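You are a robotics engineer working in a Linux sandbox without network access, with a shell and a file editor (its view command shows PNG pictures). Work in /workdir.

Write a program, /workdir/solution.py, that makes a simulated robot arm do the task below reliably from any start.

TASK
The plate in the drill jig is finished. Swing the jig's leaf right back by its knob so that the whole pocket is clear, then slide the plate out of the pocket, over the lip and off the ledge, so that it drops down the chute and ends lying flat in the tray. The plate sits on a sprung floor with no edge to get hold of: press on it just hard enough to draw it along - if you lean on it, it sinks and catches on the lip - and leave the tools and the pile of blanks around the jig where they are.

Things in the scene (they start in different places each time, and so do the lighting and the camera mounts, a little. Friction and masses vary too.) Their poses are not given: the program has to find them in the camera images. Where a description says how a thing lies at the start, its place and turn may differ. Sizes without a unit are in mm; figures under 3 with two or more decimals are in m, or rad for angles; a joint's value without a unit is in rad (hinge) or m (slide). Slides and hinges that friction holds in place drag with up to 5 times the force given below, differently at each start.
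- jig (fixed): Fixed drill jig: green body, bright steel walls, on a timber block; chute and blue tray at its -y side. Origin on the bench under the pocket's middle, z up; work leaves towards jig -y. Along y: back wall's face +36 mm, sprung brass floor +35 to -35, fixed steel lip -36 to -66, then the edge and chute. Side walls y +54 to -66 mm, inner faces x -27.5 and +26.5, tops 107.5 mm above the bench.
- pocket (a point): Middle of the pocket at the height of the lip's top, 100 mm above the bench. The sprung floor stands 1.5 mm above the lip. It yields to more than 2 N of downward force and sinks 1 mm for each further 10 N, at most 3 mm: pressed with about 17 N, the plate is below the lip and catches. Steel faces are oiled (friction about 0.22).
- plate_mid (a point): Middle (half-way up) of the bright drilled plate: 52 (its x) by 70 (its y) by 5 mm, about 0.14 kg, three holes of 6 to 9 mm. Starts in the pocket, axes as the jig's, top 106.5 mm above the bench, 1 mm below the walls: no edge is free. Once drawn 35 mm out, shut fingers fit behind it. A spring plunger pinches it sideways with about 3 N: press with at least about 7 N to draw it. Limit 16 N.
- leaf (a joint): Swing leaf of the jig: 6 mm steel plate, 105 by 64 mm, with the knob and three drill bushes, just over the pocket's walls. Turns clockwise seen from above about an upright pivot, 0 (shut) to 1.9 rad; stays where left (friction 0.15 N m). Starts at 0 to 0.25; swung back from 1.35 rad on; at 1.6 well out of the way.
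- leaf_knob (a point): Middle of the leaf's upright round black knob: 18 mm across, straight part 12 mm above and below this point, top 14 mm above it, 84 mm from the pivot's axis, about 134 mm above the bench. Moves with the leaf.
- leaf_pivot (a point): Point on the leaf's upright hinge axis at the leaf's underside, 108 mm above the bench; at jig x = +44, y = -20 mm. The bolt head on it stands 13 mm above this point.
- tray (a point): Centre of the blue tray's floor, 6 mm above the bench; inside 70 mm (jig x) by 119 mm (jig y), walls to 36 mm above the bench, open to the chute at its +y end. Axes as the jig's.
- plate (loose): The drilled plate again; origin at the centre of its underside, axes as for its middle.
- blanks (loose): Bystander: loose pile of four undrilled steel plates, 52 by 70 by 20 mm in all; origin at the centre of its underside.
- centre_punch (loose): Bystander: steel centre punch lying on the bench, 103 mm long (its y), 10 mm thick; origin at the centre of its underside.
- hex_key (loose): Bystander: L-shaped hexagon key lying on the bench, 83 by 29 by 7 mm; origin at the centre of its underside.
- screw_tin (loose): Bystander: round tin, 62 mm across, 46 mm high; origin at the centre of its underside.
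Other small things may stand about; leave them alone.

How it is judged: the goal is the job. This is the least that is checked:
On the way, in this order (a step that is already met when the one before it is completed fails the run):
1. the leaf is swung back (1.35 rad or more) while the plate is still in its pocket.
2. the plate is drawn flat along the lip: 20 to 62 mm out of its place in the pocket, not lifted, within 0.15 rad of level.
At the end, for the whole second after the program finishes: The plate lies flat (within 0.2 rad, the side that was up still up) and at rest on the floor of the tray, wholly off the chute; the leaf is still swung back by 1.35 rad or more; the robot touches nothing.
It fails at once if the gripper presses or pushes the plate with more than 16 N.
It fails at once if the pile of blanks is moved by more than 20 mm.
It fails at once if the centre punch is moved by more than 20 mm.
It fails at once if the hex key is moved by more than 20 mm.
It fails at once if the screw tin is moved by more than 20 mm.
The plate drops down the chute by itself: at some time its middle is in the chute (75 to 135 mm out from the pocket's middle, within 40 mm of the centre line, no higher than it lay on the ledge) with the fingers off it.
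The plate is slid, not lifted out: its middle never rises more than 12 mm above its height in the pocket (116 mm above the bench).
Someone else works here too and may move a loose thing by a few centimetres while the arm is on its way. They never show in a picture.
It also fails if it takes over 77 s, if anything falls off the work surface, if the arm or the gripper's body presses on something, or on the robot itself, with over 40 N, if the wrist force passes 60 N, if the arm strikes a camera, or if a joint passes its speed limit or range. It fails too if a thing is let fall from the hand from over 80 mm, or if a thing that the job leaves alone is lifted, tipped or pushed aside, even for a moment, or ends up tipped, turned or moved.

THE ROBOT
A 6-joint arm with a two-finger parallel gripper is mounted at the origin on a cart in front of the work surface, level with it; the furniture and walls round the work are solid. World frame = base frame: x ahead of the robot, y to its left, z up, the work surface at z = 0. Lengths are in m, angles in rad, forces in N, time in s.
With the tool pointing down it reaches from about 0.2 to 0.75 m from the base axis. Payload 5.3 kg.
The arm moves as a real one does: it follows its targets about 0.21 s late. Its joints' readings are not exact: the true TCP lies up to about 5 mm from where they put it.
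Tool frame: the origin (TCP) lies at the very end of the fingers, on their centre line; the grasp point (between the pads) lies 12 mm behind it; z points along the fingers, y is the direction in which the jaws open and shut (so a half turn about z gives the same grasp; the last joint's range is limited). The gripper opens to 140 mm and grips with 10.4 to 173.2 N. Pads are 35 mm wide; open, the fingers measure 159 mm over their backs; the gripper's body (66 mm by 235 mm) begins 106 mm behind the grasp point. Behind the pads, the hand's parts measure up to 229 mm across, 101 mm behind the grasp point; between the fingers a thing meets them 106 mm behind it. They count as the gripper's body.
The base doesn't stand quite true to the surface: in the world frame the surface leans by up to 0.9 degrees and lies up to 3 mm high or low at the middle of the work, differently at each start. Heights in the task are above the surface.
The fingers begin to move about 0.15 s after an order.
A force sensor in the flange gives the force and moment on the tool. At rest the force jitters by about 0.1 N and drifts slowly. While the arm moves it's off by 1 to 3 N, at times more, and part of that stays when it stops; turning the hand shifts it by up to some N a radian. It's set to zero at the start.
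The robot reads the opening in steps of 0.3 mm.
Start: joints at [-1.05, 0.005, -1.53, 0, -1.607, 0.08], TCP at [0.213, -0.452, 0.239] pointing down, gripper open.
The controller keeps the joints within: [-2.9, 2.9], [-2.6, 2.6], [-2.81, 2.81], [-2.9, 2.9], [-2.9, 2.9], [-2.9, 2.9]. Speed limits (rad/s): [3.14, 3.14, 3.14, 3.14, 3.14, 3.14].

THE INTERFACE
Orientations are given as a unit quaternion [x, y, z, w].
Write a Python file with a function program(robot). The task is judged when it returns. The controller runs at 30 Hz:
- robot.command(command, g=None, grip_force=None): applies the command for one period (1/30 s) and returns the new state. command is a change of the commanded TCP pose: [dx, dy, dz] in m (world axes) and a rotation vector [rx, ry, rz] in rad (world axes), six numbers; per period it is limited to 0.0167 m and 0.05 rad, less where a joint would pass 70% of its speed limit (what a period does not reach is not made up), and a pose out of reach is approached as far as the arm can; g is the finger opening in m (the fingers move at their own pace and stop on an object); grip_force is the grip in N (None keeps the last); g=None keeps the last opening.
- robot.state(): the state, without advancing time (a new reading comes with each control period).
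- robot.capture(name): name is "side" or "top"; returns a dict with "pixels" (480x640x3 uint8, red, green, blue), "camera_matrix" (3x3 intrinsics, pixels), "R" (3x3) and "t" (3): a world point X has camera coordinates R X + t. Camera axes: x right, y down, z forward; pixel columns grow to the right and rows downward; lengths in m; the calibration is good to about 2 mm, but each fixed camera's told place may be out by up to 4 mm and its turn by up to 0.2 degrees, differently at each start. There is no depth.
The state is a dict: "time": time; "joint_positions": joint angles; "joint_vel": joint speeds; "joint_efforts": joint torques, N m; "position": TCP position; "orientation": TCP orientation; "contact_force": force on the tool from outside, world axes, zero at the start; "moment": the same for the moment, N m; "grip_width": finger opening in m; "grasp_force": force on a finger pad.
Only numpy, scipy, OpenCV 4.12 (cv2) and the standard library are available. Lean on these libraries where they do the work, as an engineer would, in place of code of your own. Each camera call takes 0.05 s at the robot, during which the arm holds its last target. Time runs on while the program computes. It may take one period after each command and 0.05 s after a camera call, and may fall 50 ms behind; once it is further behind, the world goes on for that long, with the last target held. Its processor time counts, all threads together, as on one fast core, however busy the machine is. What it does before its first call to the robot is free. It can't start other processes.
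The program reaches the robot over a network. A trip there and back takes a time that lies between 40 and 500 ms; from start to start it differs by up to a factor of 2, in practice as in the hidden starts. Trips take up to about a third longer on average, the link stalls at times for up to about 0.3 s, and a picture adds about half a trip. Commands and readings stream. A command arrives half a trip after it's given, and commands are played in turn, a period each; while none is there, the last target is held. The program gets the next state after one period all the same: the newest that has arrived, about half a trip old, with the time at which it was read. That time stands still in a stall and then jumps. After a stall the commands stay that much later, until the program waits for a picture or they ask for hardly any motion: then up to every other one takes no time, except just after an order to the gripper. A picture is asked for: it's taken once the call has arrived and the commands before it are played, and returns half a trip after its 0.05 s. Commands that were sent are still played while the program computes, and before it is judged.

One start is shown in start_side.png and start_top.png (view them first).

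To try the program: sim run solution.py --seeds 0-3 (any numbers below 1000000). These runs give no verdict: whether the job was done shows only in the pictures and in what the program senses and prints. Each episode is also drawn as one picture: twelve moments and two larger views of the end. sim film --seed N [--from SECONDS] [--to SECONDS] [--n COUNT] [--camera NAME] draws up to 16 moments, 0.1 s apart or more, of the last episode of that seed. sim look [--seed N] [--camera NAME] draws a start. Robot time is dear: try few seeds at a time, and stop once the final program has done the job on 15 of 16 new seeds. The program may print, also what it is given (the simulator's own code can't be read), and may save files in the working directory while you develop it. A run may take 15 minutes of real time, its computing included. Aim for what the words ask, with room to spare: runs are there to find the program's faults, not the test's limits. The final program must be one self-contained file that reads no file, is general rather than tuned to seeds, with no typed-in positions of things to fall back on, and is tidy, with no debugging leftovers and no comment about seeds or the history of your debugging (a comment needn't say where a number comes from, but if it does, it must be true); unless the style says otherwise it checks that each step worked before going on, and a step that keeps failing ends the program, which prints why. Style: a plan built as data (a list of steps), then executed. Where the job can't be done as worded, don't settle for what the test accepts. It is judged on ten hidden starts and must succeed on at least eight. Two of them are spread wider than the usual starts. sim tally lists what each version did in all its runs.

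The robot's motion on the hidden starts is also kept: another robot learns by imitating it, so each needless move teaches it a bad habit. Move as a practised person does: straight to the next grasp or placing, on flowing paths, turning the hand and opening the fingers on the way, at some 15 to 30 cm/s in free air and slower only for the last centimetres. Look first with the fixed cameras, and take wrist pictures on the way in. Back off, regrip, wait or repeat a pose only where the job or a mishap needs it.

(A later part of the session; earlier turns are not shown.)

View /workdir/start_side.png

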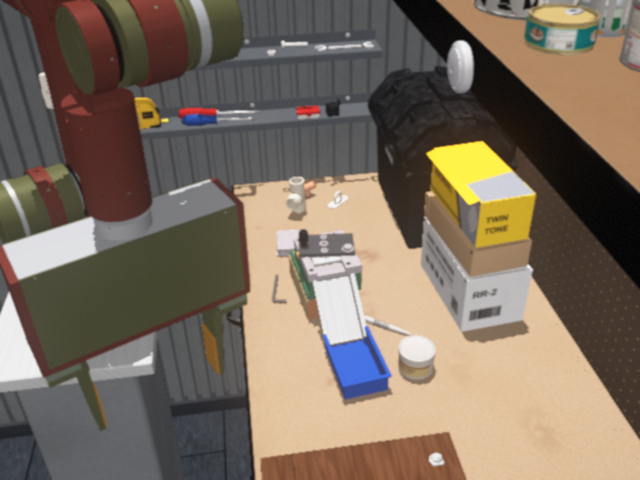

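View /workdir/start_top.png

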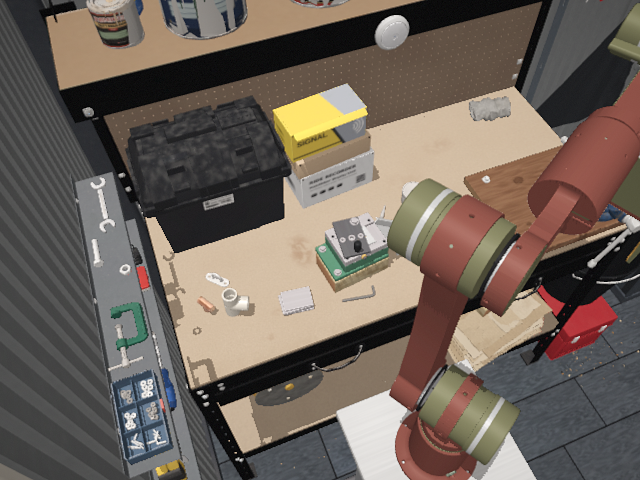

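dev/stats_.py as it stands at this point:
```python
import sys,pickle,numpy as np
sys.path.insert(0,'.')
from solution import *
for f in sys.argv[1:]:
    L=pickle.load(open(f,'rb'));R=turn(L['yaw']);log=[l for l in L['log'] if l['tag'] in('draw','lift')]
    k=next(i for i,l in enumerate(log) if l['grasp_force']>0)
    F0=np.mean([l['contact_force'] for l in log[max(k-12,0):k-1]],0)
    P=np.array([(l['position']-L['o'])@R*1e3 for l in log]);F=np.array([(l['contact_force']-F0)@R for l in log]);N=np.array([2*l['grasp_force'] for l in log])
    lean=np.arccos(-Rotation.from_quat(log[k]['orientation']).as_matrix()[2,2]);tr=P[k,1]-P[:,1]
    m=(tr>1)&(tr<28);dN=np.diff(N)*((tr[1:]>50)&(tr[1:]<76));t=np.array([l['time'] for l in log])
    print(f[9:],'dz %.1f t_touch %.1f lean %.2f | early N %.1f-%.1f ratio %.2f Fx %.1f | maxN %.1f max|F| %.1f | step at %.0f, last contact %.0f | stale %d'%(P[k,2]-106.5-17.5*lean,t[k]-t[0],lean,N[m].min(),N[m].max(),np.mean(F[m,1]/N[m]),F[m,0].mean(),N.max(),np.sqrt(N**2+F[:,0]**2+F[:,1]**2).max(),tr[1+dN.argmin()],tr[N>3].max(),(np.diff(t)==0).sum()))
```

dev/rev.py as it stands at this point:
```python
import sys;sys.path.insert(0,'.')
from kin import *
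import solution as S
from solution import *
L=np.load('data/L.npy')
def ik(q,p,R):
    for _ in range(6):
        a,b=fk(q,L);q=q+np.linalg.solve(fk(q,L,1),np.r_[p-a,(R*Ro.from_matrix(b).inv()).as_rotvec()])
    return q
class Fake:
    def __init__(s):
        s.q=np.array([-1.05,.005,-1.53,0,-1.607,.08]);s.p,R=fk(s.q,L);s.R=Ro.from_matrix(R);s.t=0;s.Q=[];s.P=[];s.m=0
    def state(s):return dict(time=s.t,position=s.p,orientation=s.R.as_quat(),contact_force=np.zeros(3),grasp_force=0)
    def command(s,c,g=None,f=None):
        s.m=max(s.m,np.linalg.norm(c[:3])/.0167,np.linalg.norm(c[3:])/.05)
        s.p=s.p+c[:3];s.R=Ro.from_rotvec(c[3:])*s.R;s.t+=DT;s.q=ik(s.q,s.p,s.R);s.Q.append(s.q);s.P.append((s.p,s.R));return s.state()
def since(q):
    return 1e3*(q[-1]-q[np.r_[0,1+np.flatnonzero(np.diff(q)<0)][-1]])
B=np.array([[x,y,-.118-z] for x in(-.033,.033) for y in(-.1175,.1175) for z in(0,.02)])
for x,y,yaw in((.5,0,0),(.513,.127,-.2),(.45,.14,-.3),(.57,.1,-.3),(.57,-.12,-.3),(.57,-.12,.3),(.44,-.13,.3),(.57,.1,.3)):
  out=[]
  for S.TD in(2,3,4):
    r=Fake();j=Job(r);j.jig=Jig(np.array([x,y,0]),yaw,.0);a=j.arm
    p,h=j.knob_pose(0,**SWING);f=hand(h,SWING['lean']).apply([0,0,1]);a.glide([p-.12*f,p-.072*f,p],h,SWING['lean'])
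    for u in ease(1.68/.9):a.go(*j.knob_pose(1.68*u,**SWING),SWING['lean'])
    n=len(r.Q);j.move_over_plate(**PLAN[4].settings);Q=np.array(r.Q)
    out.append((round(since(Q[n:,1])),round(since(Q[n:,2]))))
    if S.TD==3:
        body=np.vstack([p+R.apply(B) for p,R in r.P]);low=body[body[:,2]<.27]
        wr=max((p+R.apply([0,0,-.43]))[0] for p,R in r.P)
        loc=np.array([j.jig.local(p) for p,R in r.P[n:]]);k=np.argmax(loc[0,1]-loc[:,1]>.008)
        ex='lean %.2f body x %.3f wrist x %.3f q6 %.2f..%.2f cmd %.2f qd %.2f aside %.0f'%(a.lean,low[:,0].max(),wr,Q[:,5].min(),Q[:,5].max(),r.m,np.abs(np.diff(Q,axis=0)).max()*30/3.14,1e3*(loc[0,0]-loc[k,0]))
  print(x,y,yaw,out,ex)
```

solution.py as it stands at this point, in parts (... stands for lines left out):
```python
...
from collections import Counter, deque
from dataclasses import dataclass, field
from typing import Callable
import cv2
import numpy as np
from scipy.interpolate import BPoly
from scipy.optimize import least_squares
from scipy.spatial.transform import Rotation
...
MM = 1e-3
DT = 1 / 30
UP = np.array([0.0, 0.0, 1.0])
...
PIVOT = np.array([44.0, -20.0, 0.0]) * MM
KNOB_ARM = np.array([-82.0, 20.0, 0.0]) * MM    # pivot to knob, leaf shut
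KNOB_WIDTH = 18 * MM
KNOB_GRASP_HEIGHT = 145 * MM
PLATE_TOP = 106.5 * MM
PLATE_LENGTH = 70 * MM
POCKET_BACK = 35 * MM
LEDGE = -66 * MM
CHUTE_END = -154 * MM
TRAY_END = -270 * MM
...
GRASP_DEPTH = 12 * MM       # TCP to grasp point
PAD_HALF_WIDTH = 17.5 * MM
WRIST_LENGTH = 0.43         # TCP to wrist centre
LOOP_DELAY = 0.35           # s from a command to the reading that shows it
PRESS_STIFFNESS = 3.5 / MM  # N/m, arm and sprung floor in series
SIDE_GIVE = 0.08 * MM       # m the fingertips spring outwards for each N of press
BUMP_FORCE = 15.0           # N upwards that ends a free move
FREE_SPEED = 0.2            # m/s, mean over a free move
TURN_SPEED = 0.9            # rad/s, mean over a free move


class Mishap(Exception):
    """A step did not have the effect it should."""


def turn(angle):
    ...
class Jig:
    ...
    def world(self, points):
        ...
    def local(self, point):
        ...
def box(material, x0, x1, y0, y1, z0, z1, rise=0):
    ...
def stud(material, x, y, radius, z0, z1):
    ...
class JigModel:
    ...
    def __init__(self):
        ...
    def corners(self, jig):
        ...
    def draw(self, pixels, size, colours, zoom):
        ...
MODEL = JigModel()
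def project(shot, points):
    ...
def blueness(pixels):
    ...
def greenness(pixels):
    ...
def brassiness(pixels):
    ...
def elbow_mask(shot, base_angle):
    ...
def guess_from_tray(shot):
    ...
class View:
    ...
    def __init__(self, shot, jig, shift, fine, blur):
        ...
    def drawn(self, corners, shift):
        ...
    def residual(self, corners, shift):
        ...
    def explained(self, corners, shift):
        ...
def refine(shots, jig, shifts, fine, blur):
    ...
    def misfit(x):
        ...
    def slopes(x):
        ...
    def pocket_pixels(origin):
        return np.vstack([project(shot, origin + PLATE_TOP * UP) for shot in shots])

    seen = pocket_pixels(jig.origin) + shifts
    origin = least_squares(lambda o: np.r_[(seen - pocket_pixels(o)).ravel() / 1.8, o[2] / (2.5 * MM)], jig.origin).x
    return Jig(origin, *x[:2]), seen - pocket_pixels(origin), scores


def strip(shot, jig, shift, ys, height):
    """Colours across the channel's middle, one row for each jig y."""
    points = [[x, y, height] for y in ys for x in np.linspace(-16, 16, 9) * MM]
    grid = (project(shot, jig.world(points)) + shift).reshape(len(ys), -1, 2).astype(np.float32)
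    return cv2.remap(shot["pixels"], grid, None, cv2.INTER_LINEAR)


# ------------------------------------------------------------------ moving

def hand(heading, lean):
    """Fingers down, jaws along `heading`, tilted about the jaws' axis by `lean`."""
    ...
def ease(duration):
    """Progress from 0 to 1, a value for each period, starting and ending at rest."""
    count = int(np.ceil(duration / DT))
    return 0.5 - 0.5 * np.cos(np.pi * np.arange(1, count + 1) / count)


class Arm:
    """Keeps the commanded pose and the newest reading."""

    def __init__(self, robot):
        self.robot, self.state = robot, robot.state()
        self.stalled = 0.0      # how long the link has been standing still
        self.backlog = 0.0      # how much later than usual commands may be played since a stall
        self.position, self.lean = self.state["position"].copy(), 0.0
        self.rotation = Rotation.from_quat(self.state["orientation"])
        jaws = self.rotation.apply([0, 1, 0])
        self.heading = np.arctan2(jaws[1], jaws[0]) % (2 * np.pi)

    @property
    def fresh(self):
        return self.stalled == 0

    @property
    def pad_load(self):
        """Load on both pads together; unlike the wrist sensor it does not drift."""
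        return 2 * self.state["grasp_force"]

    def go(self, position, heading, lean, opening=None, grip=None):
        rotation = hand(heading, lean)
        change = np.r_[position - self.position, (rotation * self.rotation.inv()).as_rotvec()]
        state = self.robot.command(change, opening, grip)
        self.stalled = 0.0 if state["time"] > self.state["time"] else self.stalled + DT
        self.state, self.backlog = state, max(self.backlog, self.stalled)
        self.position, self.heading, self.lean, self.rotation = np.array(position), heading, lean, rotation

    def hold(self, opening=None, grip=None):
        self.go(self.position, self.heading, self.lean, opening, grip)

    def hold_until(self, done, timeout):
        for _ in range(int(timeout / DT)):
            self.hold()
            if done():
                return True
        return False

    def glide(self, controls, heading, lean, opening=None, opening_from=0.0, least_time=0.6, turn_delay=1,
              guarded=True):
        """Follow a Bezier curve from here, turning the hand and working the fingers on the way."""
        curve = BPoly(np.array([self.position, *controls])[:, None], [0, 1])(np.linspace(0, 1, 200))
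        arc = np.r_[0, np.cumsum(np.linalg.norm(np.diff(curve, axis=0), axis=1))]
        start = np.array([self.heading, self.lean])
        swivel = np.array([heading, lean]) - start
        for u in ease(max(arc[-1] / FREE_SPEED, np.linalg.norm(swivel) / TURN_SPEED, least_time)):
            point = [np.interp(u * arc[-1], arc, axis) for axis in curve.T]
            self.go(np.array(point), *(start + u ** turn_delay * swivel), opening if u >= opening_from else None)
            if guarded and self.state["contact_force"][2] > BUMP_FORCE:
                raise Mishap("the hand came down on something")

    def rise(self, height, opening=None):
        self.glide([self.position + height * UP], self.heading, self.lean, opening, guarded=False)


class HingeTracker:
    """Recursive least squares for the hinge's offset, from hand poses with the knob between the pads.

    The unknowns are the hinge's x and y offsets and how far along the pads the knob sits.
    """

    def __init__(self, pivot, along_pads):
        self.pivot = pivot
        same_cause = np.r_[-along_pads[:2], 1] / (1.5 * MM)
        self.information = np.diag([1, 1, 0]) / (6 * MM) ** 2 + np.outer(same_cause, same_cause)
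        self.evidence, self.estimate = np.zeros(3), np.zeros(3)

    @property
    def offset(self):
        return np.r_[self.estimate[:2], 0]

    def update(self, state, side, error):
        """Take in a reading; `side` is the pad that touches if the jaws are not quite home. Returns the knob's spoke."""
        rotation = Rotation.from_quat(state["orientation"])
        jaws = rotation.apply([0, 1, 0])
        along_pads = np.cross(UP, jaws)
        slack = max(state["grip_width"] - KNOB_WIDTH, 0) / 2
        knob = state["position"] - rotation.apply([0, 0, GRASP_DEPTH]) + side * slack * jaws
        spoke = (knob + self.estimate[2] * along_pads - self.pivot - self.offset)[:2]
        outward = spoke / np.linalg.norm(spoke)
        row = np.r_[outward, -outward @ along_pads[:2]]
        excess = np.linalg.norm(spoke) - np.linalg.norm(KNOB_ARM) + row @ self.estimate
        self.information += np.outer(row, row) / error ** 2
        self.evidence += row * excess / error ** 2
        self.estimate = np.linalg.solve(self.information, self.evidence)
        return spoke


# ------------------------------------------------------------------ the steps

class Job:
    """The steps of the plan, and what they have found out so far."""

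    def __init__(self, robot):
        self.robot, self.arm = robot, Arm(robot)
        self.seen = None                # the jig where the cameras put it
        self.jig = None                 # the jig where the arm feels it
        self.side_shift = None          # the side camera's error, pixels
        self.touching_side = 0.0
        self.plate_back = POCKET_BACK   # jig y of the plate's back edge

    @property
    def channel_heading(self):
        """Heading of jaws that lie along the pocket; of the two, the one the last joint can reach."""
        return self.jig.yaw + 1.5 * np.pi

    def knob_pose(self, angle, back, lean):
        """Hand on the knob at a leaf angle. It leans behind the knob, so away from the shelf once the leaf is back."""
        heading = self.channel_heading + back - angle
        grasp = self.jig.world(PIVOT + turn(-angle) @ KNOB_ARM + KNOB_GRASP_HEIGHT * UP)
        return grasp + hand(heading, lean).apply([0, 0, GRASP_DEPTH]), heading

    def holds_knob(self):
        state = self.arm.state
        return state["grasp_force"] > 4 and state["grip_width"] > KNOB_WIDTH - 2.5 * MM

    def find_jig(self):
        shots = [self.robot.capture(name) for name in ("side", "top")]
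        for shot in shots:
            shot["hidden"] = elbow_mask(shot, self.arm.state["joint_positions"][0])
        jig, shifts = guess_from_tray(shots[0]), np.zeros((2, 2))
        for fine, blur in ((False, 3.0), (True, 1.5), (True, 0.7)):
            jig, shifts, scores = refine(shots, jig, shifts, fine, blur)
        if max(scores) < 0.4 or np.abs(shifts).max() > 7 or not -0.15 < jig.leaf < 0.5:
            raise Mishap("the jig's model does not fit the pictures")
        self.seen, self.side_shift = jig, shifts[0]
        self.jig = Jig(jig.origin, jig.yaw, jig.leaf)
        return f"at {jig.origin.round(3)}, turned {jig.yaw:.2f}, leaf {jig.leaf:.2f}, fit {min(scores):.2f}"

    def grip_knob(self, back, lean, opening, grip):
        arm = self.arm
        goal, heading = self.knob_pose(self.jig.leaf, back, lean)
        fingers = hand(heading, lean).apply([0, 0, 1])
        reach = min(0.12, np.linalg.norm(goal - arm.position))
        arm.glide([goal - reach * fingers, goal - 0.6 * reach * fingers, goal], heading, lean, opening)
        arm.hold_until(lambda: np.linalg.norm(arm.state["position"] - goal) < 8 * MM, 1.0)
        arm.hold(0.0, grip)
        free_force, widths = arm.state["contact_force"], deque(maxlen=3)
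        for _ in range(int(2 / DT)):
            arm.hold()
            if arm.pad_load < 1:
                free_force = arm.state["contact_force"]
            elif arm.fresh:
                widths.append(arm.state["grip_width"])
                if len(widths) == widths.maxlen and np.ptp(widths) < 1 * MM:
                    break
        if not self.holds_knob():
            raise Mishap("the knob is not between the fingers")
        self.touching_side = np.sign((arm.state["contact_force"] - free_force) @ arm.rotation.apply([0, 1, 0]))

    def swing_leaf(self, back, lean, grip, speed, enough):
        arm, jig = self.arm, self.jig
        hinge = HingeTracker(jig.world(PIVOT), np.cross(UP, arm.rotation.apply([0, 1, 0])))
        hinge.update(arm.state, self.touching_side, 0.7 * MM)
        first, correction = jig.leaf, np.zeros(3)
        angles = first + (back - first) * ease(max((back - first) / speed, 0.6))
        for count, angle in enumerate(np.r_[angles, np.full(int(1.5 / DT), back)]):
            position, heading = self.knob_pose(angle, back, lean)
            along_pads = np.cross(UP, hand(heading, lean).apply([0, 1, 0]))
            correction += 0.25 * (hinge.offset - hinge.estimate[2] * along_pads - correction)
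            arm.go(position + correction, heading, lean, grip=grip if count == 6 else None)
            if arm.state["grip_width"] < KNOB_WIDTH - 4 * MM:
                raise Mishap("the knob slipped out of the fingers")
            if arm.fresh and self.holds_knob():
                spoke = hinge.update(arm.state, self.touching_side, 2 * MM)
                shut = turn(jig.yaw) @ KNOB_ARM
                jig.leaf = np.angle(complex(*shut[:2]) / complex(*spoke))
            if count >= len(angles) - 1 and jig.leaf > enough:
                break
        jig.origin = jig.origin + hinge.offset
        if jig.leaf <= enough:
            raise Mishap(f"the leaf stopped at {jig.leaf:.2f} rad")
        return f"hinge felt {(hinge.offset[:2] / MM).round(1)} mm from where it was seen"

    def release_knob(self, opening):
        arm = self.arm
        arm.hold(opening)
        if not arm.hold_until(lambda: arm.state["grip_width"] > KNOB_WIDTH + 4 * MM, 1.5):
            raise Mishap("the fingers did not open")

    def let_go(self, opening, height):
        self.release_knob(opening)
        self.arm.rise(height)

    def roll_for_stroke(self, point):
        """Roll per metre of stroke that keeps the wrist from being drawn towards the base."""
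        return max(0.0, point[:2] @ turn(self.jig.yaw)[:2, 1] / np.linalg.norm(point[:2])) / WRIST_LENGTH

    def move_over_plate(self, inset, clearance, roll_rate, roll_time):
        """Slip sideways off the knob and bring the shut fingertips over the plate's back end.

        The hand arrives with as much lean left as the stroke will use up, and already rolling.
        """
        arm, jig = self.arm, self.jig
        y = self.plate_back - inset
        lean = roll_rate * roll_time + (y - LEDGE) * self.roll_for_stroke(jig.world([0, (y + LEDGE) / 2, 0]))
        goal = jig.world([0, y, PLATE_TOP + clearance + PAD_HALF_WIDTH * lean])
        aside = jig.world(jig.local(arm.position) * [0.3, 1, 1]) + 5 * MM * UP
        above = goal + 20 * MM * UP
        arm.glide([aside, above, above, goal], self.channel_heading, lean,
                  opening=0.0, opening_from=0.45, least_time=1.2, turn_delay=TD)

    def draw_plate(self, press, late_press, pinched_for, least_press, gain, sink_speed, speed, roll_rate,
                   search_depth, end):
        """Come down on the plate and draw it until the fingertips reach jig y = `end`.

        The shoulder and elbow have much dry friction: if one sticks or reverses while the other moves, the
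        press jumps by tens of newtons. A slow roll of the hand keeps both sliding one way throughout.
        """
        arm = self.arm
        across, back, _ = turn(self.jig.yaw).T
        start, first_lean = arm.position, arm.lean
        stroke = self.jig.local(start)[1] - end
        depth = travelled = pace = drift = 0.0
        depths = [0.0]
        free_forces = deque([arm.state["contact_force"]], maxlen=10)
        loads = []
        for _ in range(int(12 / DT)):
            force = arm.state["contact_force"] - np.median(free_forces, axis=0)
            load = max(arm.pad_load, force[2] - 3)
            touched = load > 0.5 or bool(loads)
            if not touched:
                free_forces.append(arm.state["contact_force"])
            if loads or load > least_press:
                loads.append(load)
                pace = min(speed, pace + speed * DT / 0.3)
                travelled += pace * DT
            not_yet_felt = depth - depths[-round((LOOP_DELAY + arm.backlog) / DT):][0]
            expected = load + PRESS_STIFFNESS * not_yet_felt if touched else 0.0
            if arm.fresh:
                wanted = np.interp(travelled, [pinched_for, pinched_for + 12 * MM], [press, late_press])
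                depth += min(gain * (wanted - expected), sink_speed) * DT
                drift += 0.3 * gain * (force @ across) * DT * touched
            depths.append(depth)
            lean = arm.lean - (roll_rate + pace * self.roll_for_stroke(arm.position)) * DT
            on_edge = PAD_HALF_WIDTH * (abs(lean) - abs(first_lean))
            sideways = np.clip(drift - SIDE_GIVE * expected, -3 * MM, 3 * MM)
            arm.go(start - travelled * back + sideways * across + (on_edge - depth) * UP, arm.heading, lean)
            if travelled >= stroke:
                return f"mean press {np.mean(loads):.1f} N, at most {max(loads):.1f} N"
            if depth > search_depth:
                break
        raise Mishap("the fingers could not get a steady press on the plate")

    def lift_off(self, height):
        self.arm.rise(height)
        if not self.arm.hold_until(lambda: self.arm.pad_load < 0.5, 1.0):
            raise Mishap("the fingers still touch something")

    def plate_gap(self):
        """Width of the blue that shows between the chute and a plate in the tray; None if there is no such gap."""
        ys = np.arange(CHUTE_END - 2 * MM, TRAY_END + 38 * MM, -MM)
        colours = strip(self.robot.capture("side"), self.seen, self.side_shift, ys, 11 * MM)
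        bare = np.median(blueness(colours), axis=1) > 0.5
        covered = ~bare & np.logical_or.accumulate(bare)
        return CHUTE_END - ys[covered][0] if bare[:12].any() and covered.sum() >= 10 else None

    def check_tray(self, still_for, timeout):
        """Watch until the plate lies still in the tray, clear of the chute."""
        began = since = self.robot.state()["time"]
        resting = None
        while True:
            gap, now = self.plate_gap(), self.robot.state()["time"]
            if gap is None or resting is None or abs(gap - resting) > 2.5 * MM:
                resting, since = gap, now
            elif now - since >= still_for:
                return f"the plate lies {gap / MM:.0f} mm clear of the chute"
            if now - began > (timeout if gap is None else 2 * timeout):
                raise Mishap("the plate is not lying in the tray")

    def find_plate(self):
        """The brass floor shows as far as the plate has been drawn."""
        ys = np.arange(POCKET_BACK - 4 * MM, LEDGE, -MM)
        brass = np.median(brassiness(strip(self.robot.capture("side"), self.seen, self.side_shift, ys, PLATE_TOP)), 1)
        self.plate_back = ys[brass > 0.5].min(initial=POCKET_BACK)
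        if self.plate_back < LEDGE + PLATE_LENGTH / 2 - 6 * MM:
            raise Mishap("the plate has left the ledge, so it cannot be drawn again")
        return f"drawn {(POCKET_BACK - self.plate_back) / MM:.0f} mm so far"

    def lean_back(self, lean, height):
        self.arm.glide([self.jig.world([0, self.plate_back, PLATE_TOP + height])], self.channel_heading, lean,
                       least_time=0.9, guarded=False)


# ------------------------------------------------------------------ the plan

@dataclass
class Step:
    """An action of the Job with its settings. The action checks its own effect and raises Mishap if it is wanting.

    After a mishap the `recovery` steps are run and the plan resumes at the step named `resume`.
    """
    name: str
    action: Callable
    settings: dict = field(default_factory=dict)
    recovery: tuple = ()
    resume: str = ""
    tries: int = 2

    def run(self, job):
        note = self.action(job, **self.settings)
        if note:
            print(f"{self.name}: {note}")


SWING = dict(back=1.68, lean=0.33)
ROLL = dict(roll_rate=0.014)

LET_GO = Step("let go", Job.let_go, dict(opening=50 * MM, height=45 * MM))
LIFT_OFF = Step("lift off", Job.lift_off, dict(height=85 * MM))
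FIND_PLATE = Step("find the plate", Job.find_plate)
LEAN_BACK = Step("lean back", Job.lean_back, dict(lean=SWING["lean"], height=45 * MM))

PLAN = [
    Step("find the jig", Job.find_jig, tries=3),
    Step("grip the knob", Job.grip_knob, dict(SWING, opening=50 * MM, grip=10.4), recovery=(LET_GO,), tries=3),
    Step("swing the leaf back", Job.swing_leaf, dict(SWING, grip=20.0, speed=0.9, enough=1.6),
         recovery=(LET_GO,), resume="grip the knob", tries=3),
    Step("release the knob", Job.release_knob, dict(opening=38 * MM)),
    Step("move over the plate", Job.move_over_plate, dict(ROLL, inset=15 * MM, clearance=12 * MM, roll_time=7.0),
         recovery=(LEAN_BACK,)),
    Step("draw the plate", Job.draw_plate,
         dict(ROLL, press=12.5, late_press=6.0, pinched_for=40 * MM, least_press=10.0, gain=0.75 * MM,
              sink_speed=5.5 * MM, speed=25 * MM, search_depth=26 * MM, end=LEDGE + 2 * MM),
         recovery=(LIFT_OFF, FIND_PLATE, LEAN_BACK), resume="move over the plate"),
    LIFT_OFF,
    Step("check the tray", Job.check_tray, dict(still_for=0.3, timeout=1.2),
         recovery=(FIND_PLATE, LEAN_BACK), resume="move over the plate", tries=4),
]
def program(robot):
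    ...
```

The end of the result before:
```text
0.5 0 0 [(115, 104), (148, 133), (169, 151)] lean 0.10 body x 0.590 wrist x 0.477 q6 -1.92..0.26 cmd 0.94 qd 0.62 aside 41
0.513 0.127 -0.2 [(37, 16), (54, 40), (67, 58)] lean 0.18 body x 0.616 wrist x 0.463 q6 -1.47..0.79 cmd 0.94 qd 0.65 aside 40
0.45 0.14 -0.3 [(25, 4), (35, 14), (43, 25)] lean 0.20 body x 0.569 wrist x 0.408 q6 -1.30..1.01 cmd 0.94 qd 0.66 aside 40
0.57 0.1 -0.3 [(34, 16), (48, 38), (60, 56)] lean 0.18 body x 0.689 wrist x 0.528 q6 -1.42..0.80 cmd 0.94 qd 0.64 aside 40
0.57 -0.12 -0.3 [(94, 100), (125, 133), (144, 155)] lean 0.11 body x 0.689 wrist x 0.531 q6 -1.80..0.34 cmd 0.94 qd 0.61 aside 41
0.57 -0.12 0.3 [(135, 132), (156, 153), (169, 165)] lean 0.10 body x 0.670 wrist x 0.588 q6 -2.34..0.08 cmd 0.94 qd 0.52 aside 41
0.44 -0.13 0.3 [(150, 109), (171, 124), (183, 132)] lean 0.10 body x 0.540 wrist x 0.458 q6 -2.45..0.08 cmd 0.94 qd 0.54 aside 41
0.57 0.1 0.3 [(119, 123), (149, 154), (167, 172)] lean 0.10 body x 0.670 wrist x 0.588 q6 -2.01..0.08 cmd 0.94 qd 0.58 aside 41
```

```bash
cd /workdir; sed -i 's/turn_delay=TD/turn_delay=4/; s/^TURN_SPEED = 0.9  /TURN_SPEED = 0.82 /' solution.py; sed -i 's/for S.TD in(2,3,4)/for S.TD in(3,)/' dev/rev.py; python3 dev/rev.py; mv data/log_* old/
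cat solution.py dev/wrap.py > dev/logged.py
cat solution.py - dev/wrap.py > dev/faulty.py <<'E'
_d=PLAN[5].action;_s=PLAN[2].action;_n=[0,0]
def weak(job,**k):
    _n[0]+=1
    if _n[0]==1:k.update(press=7,least_press=6,late_press=6)
    return _d(job,**k)
def drop(job,**k):
    _n[1]+=1
    if _n[1]==1:
        _s(job,**dict(k,enough=-1,back=k['back'],speed=k['speed'])) if 0 else None
        go=job.arm.go;c=[0]
        def g(*a,**kk):
            c[0]+=1
            if c[0]>30: del job.arm.go; raise Mishap('injected')
            go(*a,**kk)
        job.arm.go=g
    return _s(job,**k)
PLAN[5].action=weak;PLAN[2].action=drop
E
sim run dev/logged.py --seeds 28 | grep -v drawn; sim run dev/faulty.py --seeds 0;  python3 dev/stats_.py data/log_513* 2>/dev/null; python3 dev/pl.py data/log_513_327.pkl move,draw,lift; cp pics/plot.png pics/a.png; python3 dev/pl.py data/log_541*
```

View /workdir/pics/a.png

View /workdir/pics/plot.png

```text
0.5 0 0 [(169, 151)] lean 0.10 body x 0.590 wrist x 0.477 q6 -1.92..0.26 cmd 0.94 qd 0.62 aside 41
0.513 0.127 -0.2 [(67, 58)] lean 0.18 body x 0.616 wrist x 0.463 q6 -1.47..0.80 cmd 0.94 qd 0.65 aside 40
0.45 0.14 -0.3 [(43, 25)] lean 0.20 body x 0.569 wrist x 0.408 q6 -1.30..1.02 cmd 0.94 qd 0.66 aside 40
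0.57 0.1 -0.3 [(60, 56)] lean 0.18 body x 0.689 wrist x 0.528 q6 -1.42..0.81 cmd 0.94 qd 0.64 aside 40
0.57 -0.12 -0.3 [(144, 155)] lean 0.11 body x 0.689 wrist x 0.531 q6 -1.80..0.34 cmd 0.94 qd 0.61 aside 41
0.57 -0.12 0.3 [(169, 165)] lean 0.10 body x 0.670 wrist x 0.588 q6 -2.34..0.08 cmd 0.94 qd 0.52 aside 41
0.44 -0.13 0.3 [(183, 132)] lean 0.10 body x 0.540 wrist x 0.458 q6 -2.45..0.08 cmd 0.94 qd 0.54 aside 41
0.57 0.1 0.3 [(167, 172)] lean 0.10 body x 0.670 wrist x 0.588 q6 -2.01..0.08 cmd 0.94 qd 0.58 aside 41
seed 28: ran (16.47 s, 0.25 s of it while the program computed)
  peaks (forces smoothed over 0.04 s; joint_speed as a share of its limit): {'wrist_N': 22.32, 'joint_speed': 0.62}
  printed:
    find the jig: at [ 0.513  0.127 -0.   ], turned -0.20, leaf 0.18, fit 0.82
    swing the leaf back: hinge felt [ 4.1 -2.8] mm from where it was seen
    draw the plate: mean press 9.9 N, at most 12.3 N
    check the tray: the plate lies 25 mm clear of the chute
    done
    data/log_513_327.pkl
1 run
seed 0: ran (22.33 s, 0.29 s of it while the program computed)
  peaks (forces smoothed over 0.04 s; joint_speed as a share of its limit): {'wrist_N': 35.07, 'joint_speed': 0.61}
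  printed:
    find the jig: at [ 0.541 -0.024  0.001], turned -0.22, leaf 0.22, fit 0.78
    swing the leaf back failed: injected
    swing the leaf back failed: the knob slipped out of the fingers
    grip the knob failed: the knob is not between the fingers
    grip the knob failed: the knob is not between the fingers
    grip the knob failed: the knob is not between the fingers
    giving up: 'grip the knob' failed 3 times
    data/log_541_176.pkl
seed 0 drawn, picture: /workdir/pics/film_48_0.png
1 run
513_327.pkl dz 5.5 t_touch 1.5 lean 0.16 | early N 10.0-11.9 ratio 0.33 Fx -0.6 | maxN 12.3 max|F| 12.6 | step at 72, last contact 81 | stale 0
```

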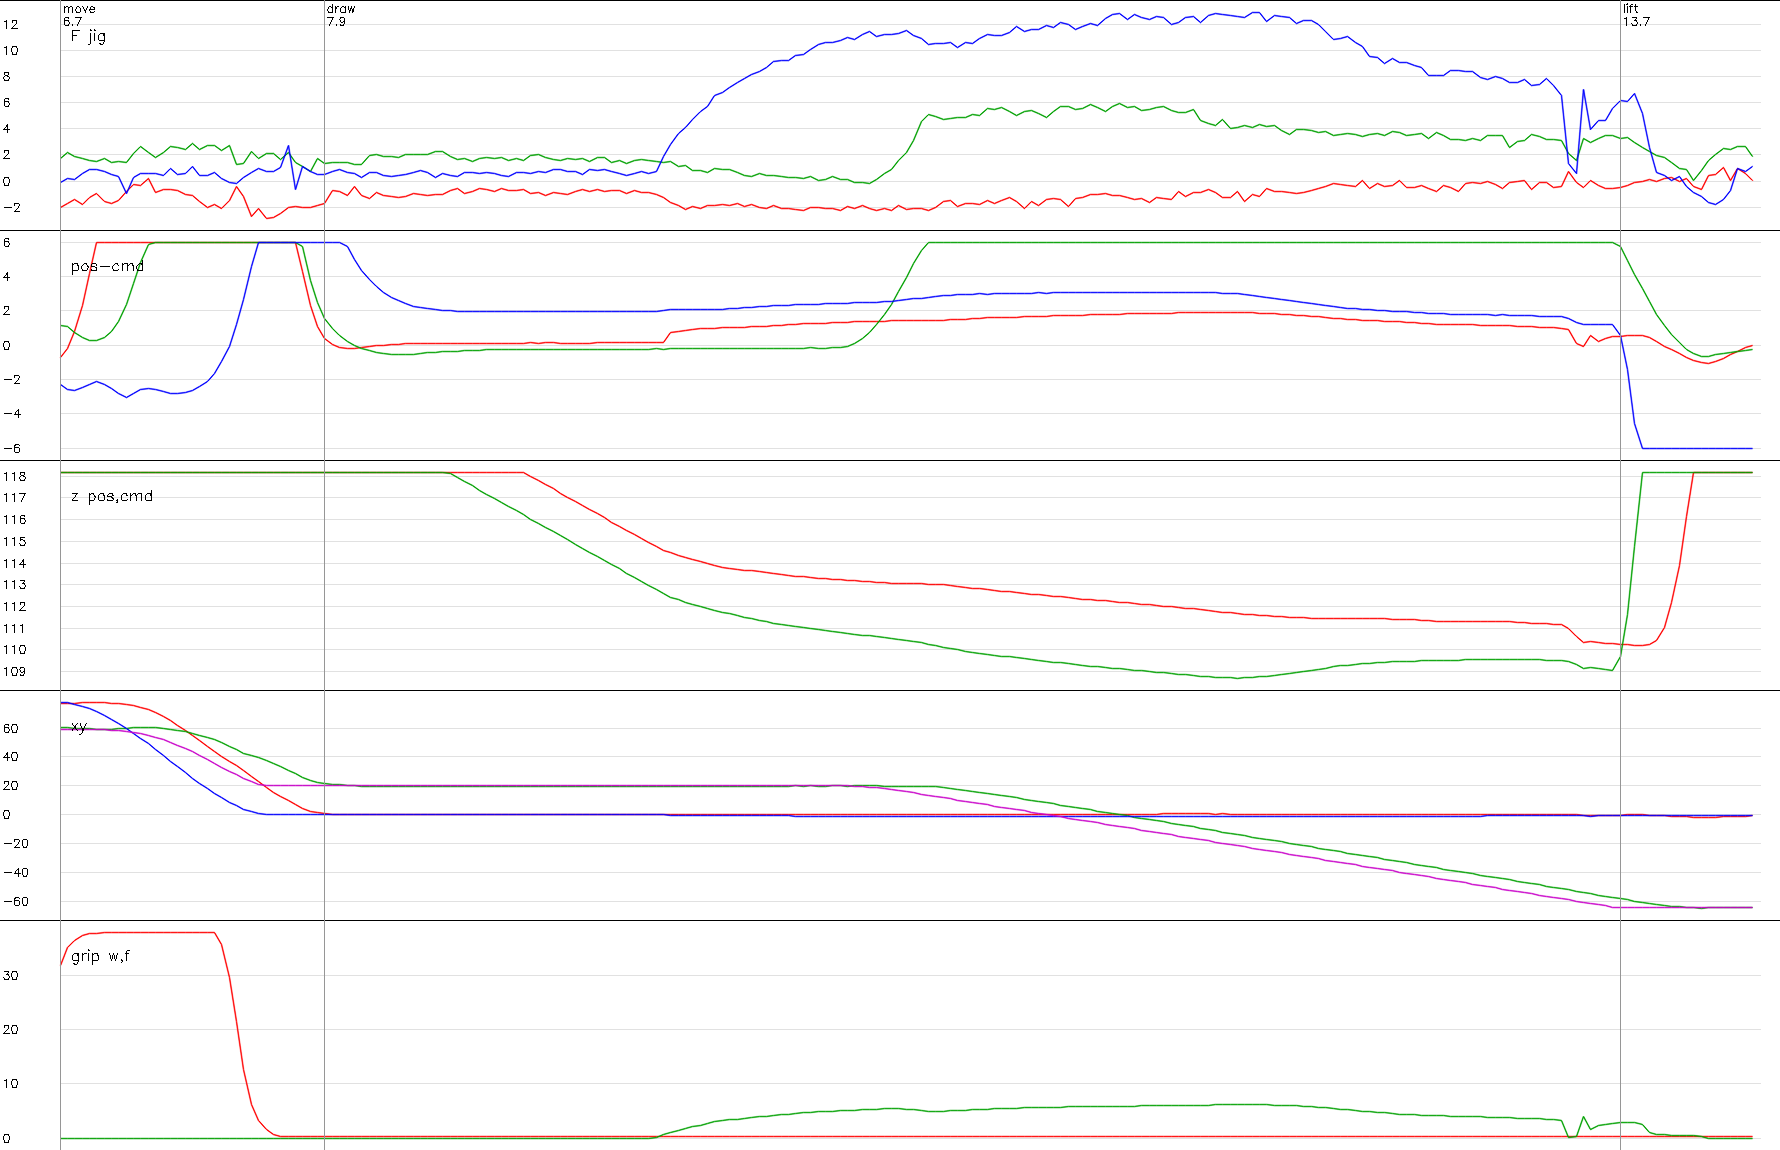

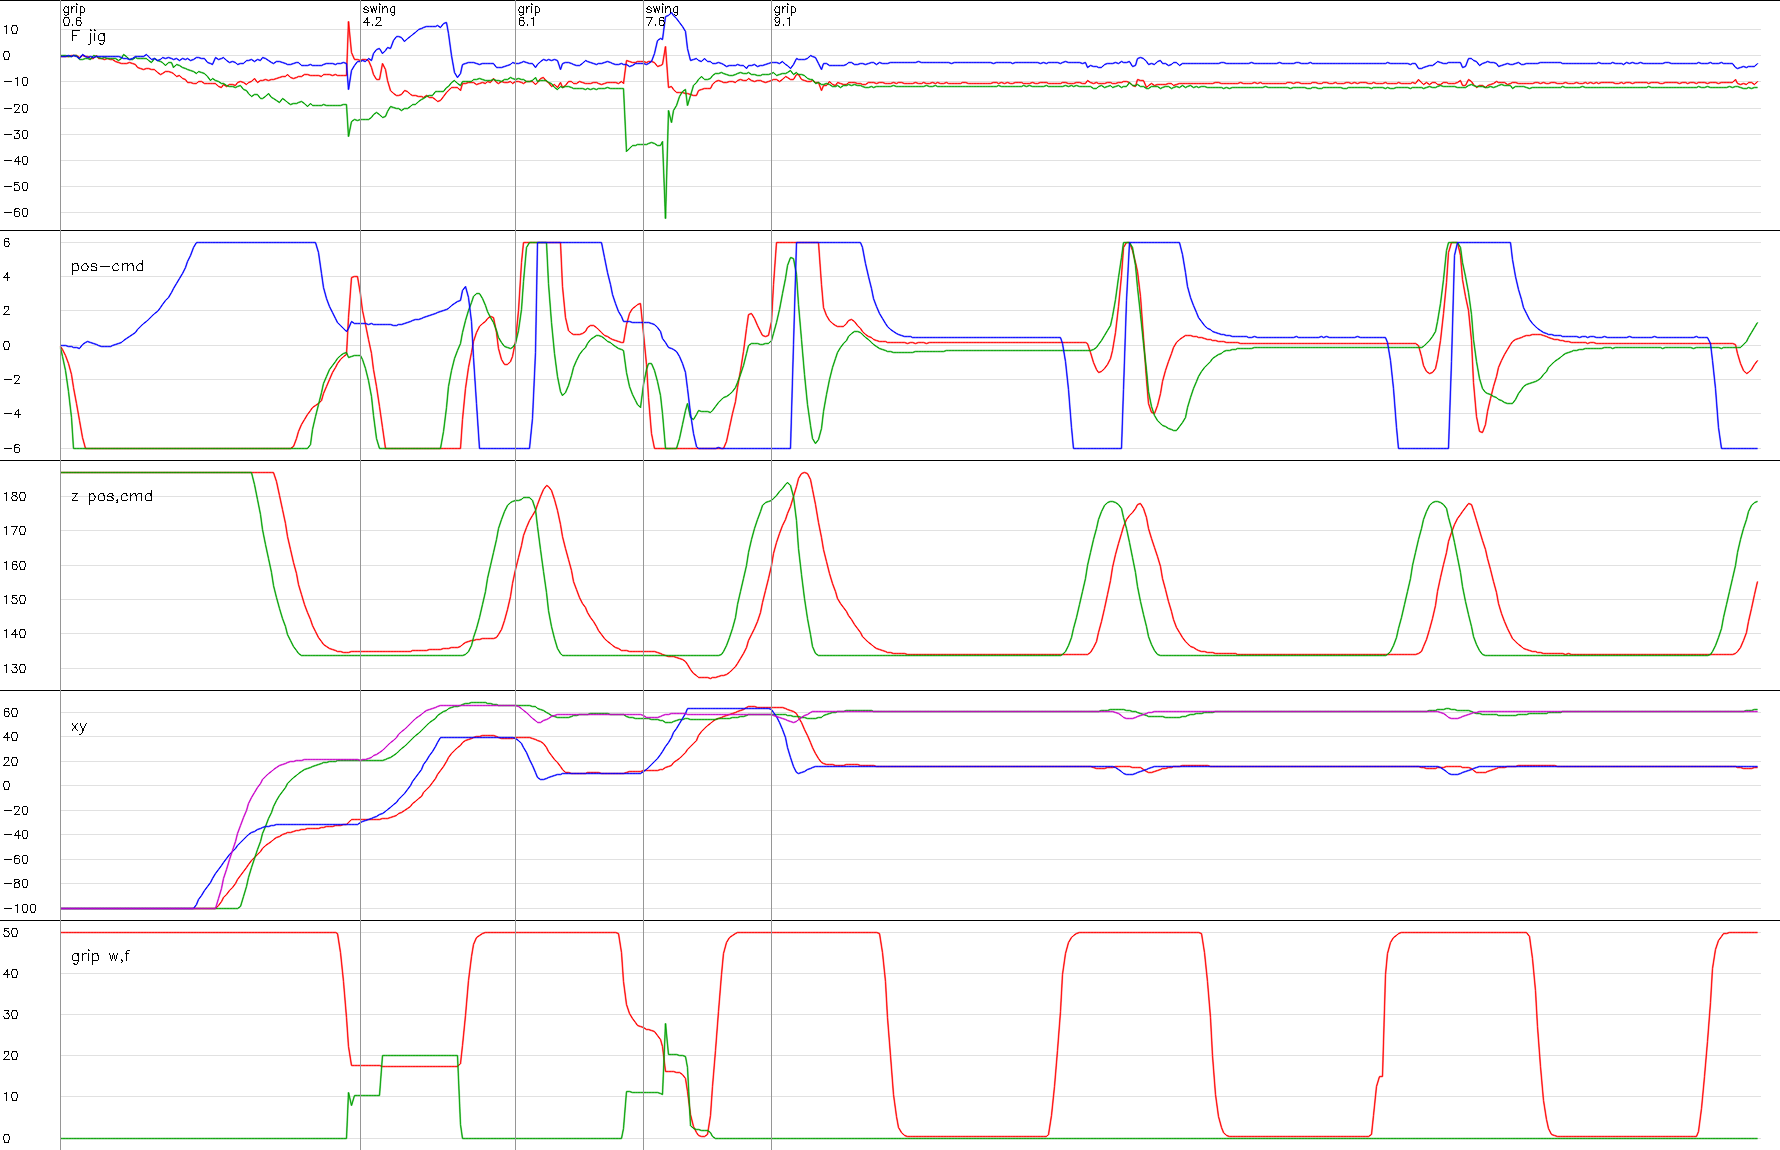

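```bash
cd /workdir; python3 - <<'E'
s=open('solution.py').read()
def rep(a,b):
    global s
    assert s.count(a)==1,a
    s=s.replace(a,b)
rep('''def strip(shot, jig, shift, ys, height):
    """Colours across the channel's middle, one row for each jig y."""
    points = [[x, y, height] for y in ys for x in np.linspace(-16, 16, 9) * MM]
    grid = (project(shot, jig.world(points)) + shift).reshape(len(ys), -1, 2).astype(np.float32)
    return cv2.remap(shot["pixels"], grid, None, cv2.INTER_LINEAR)
''','''def strip(ys, height):
    """Jig points across the channel's middle, one row for each y."""
    return np.array([[[x, y, height] for x in np.linspace(-16, 16, 9) * MM] for y in ys])
''')
rep('''    def find_jig(self):''','''    def look_at(self, points):
        """Colours in a new side picture at a grid of jig points."""
        shot = self.robot.capture("side")
        pixels = project(shot, self.seen.world(points.reshape(-1, 3))) + self.side_shift
        return cv2.remap(shot["pixels"], pixels.reshape(len(points), -1, 2).astype(np.float32), None, cv2.INTER_LINEAR)

    def find_jig(self):''')
rep('''    def grip_knob(self''','''    def find_leaf(self):
        """The leaf's angle is the one at which its three bushes stand out most from the dark steel beside them."""
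        angles = np.arange(-0.04, 1.95, 0.02)
        marks = np.array([[x, y, 115] for y in (-21.5, 0, 21.5) for x in (-5, 5, -14, 14)]) * MM
        colours = self.look_at(np.array([PIVOT + (marks - PIVOT) @ turn(-a).T for a in angles]))
        light = np.log(colours.mean(2) + 10).reshape(len(angles), 3, 4)
        contrast = (light[..., :2].min(2) - light[..., 2:].max(2)).mean(1)
        if contrast.max() < 0.05:
            raise Mishap("the leaf cannot be seen")
        self.jig.leaf = angles[np.argmax(contrast)]
        return f"at {self.jig.leaf:.2f} rad"

    def grip_knob(self''')
rep('''        colours = strip(self.robot.capture("side"), self.seen, self.side_shift, ys, 11 * MM)
        bare = np.median(blueness(colours), axis=1) > 0.5''','''        bare = np.median(blueness(self.look_at(strip(ys, 11 * MM))), axis=1) > 0.5''')
rep('''np.median(brassiness(strip(self.robot.capture("side"), self.seen, self.side_shift, ys, PLATE_TOP)), 1)''','''np.median(brassiness(self.look_at(strip(ys, PLATE_TOP))), axis=1)''')
rep("count == 6","count == 8")
rep('''        self.arm.rise(height)

    def roll_for''','''        self.arm.rise(height)
        self.arm.hold_until(lambda: np.linalg.norm(self.arm.state["position"] - self.arm.position) < 5 * MM, 1.0)

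    def roll_for''')
rep('''LIFT_OFF = Step''','''FIND_LEAF = Step("find the leaf", Job.find_leaf)
LIFT_OFF = Step''')
rep("grip=10.4), recovery=(LET_GO,), tries=3)","grip=10.4),\n         recovery=(LET_GO, FIND_LEAF), tries=3)")
rep("recovery=(LET_GO,), resume","recovery=(LET_GO, FIND_LEAF), resume")
rep("opening=50 * MM, height=45 * MM","opening=50 * MM, height=55 * MM")
open('solution.py','w').write(s)
E
cat > dev/fl.py <<'E'
import sys,pickle,glob;sys.path.insert(0,'.')
from solution import *
for f in sys.argv[1:]:
    L=pickle.load(open(f,'rb'));out=[]
    for k in(0,-1):
        class R:
            state=lambda s:L['log'][-1]
            capture=lambda s,n:L['pics'][k]
        j=Job(R());j.seen=Jig(*L['seen']);j.jig=Jig(*L['seen']);j.side_shift=L['shift']
        try:out.append(j.find_leaf())
        except Exception as m:out.append(m)
    print(f,round(L['seen'][2],2),out)
E
python3 dev/fl.py old/log_*_*.pkl data/log_513*
cat solution.py - dev/wrap.py > dev/faulty.py <<'E'
_d=PLAN[5].action;_s=PLAN[2].action;_n=[0,0]
def weak(job,**k):
    _n[0]+=1
    if _n[0]==1:k.update(press=8,least_press=6.5,late_press=6)
    return _d(job,**k)
def drop(job,**k):
    _n[1]+=1
    if _n[1]==1:
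        go=job.arm.go;c=[0]
        def g(*a,**kk):
            c[0]+=1
            if c[0]>30: del job.arm.go; raise Mishap('injected')
            go(*a,**kk)
        job.arm.go=g
    return _s(job,**k)
PLAN[5].action=weak;PLAN[2].action=drop
E
sim run dev/faulty.py --seeds 0;python3 dev/pl.py data/log_541*
```

View /workdir/pics/plot.png

```text
old/log_450_103.pkl 0.11 ['at 0.10 rad', 'at 1.50 rad']
old/log_470_147.pkl 0.2 ['at 0.20 rad', 'at 1.48 rad']
old/log_475_215.pkl 0.04 ['at 0.02 rad', 'at 1.56 rad']
old/log_495_246.pkl 0.03 ['at 0.02 rad', 'at 1.60 rad']
old/log_496_228.pkl 0.13 ['at 0.14 rad', 'at 1.56 rad']
old/log_497_96.pkl 0.11 ['at 0.14 rad', 'at 1.28 rad']
old/log_498_215.pkl 0.01 ['at 0.04 rad', 'at 1.62 rad']
old/log_513_122.pkl 0.15 ['at 0.16 rad', 'at 1.58 rad']
old/log_513_327.pkl 0.18 ['at 0.20 rad', 'at 1.56 rad']
old/log_541_176.pkl 0.22 ['at 0.22 rad', 'at 1.62 rad']
data/log_513_327.pkl 0.18 ['at 0.20 rad', 'at 1.58 rad']
seed 0: ran (29.03 s, 0.29 s of it while the program computed)
  peaks (forces smoothed over 0.04 s; joint_speed as a share of its limit): {'wrist_N': 24.13, 'joint_speed': 0.61}
  printed:
    find the jig: at [ 0.541 -0.024  0.001], turned -0.22, leaf 0.22, fit 0.78
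    swing the leaf back failed: injected
    find the leaf: at 1.04 rad
    swing the leaf back: hinge felt [ 4.4 -1.8] mm from where it was seen
    draw the plate: mean press 6.4 N, at most 7.4 N
    check the tray failed: the plate is not lying in the tray
    find the plate: drawn 7 mm so far
    draw the plate: mean press 10.0 N, at most 11.6 N
    check the tray: the plate lies 40 mm clear of the chute
    done
    data/log_541_176.pkl
seed 0 drawn, picture: /workdir/pics/film_49_0.png
1 run
```

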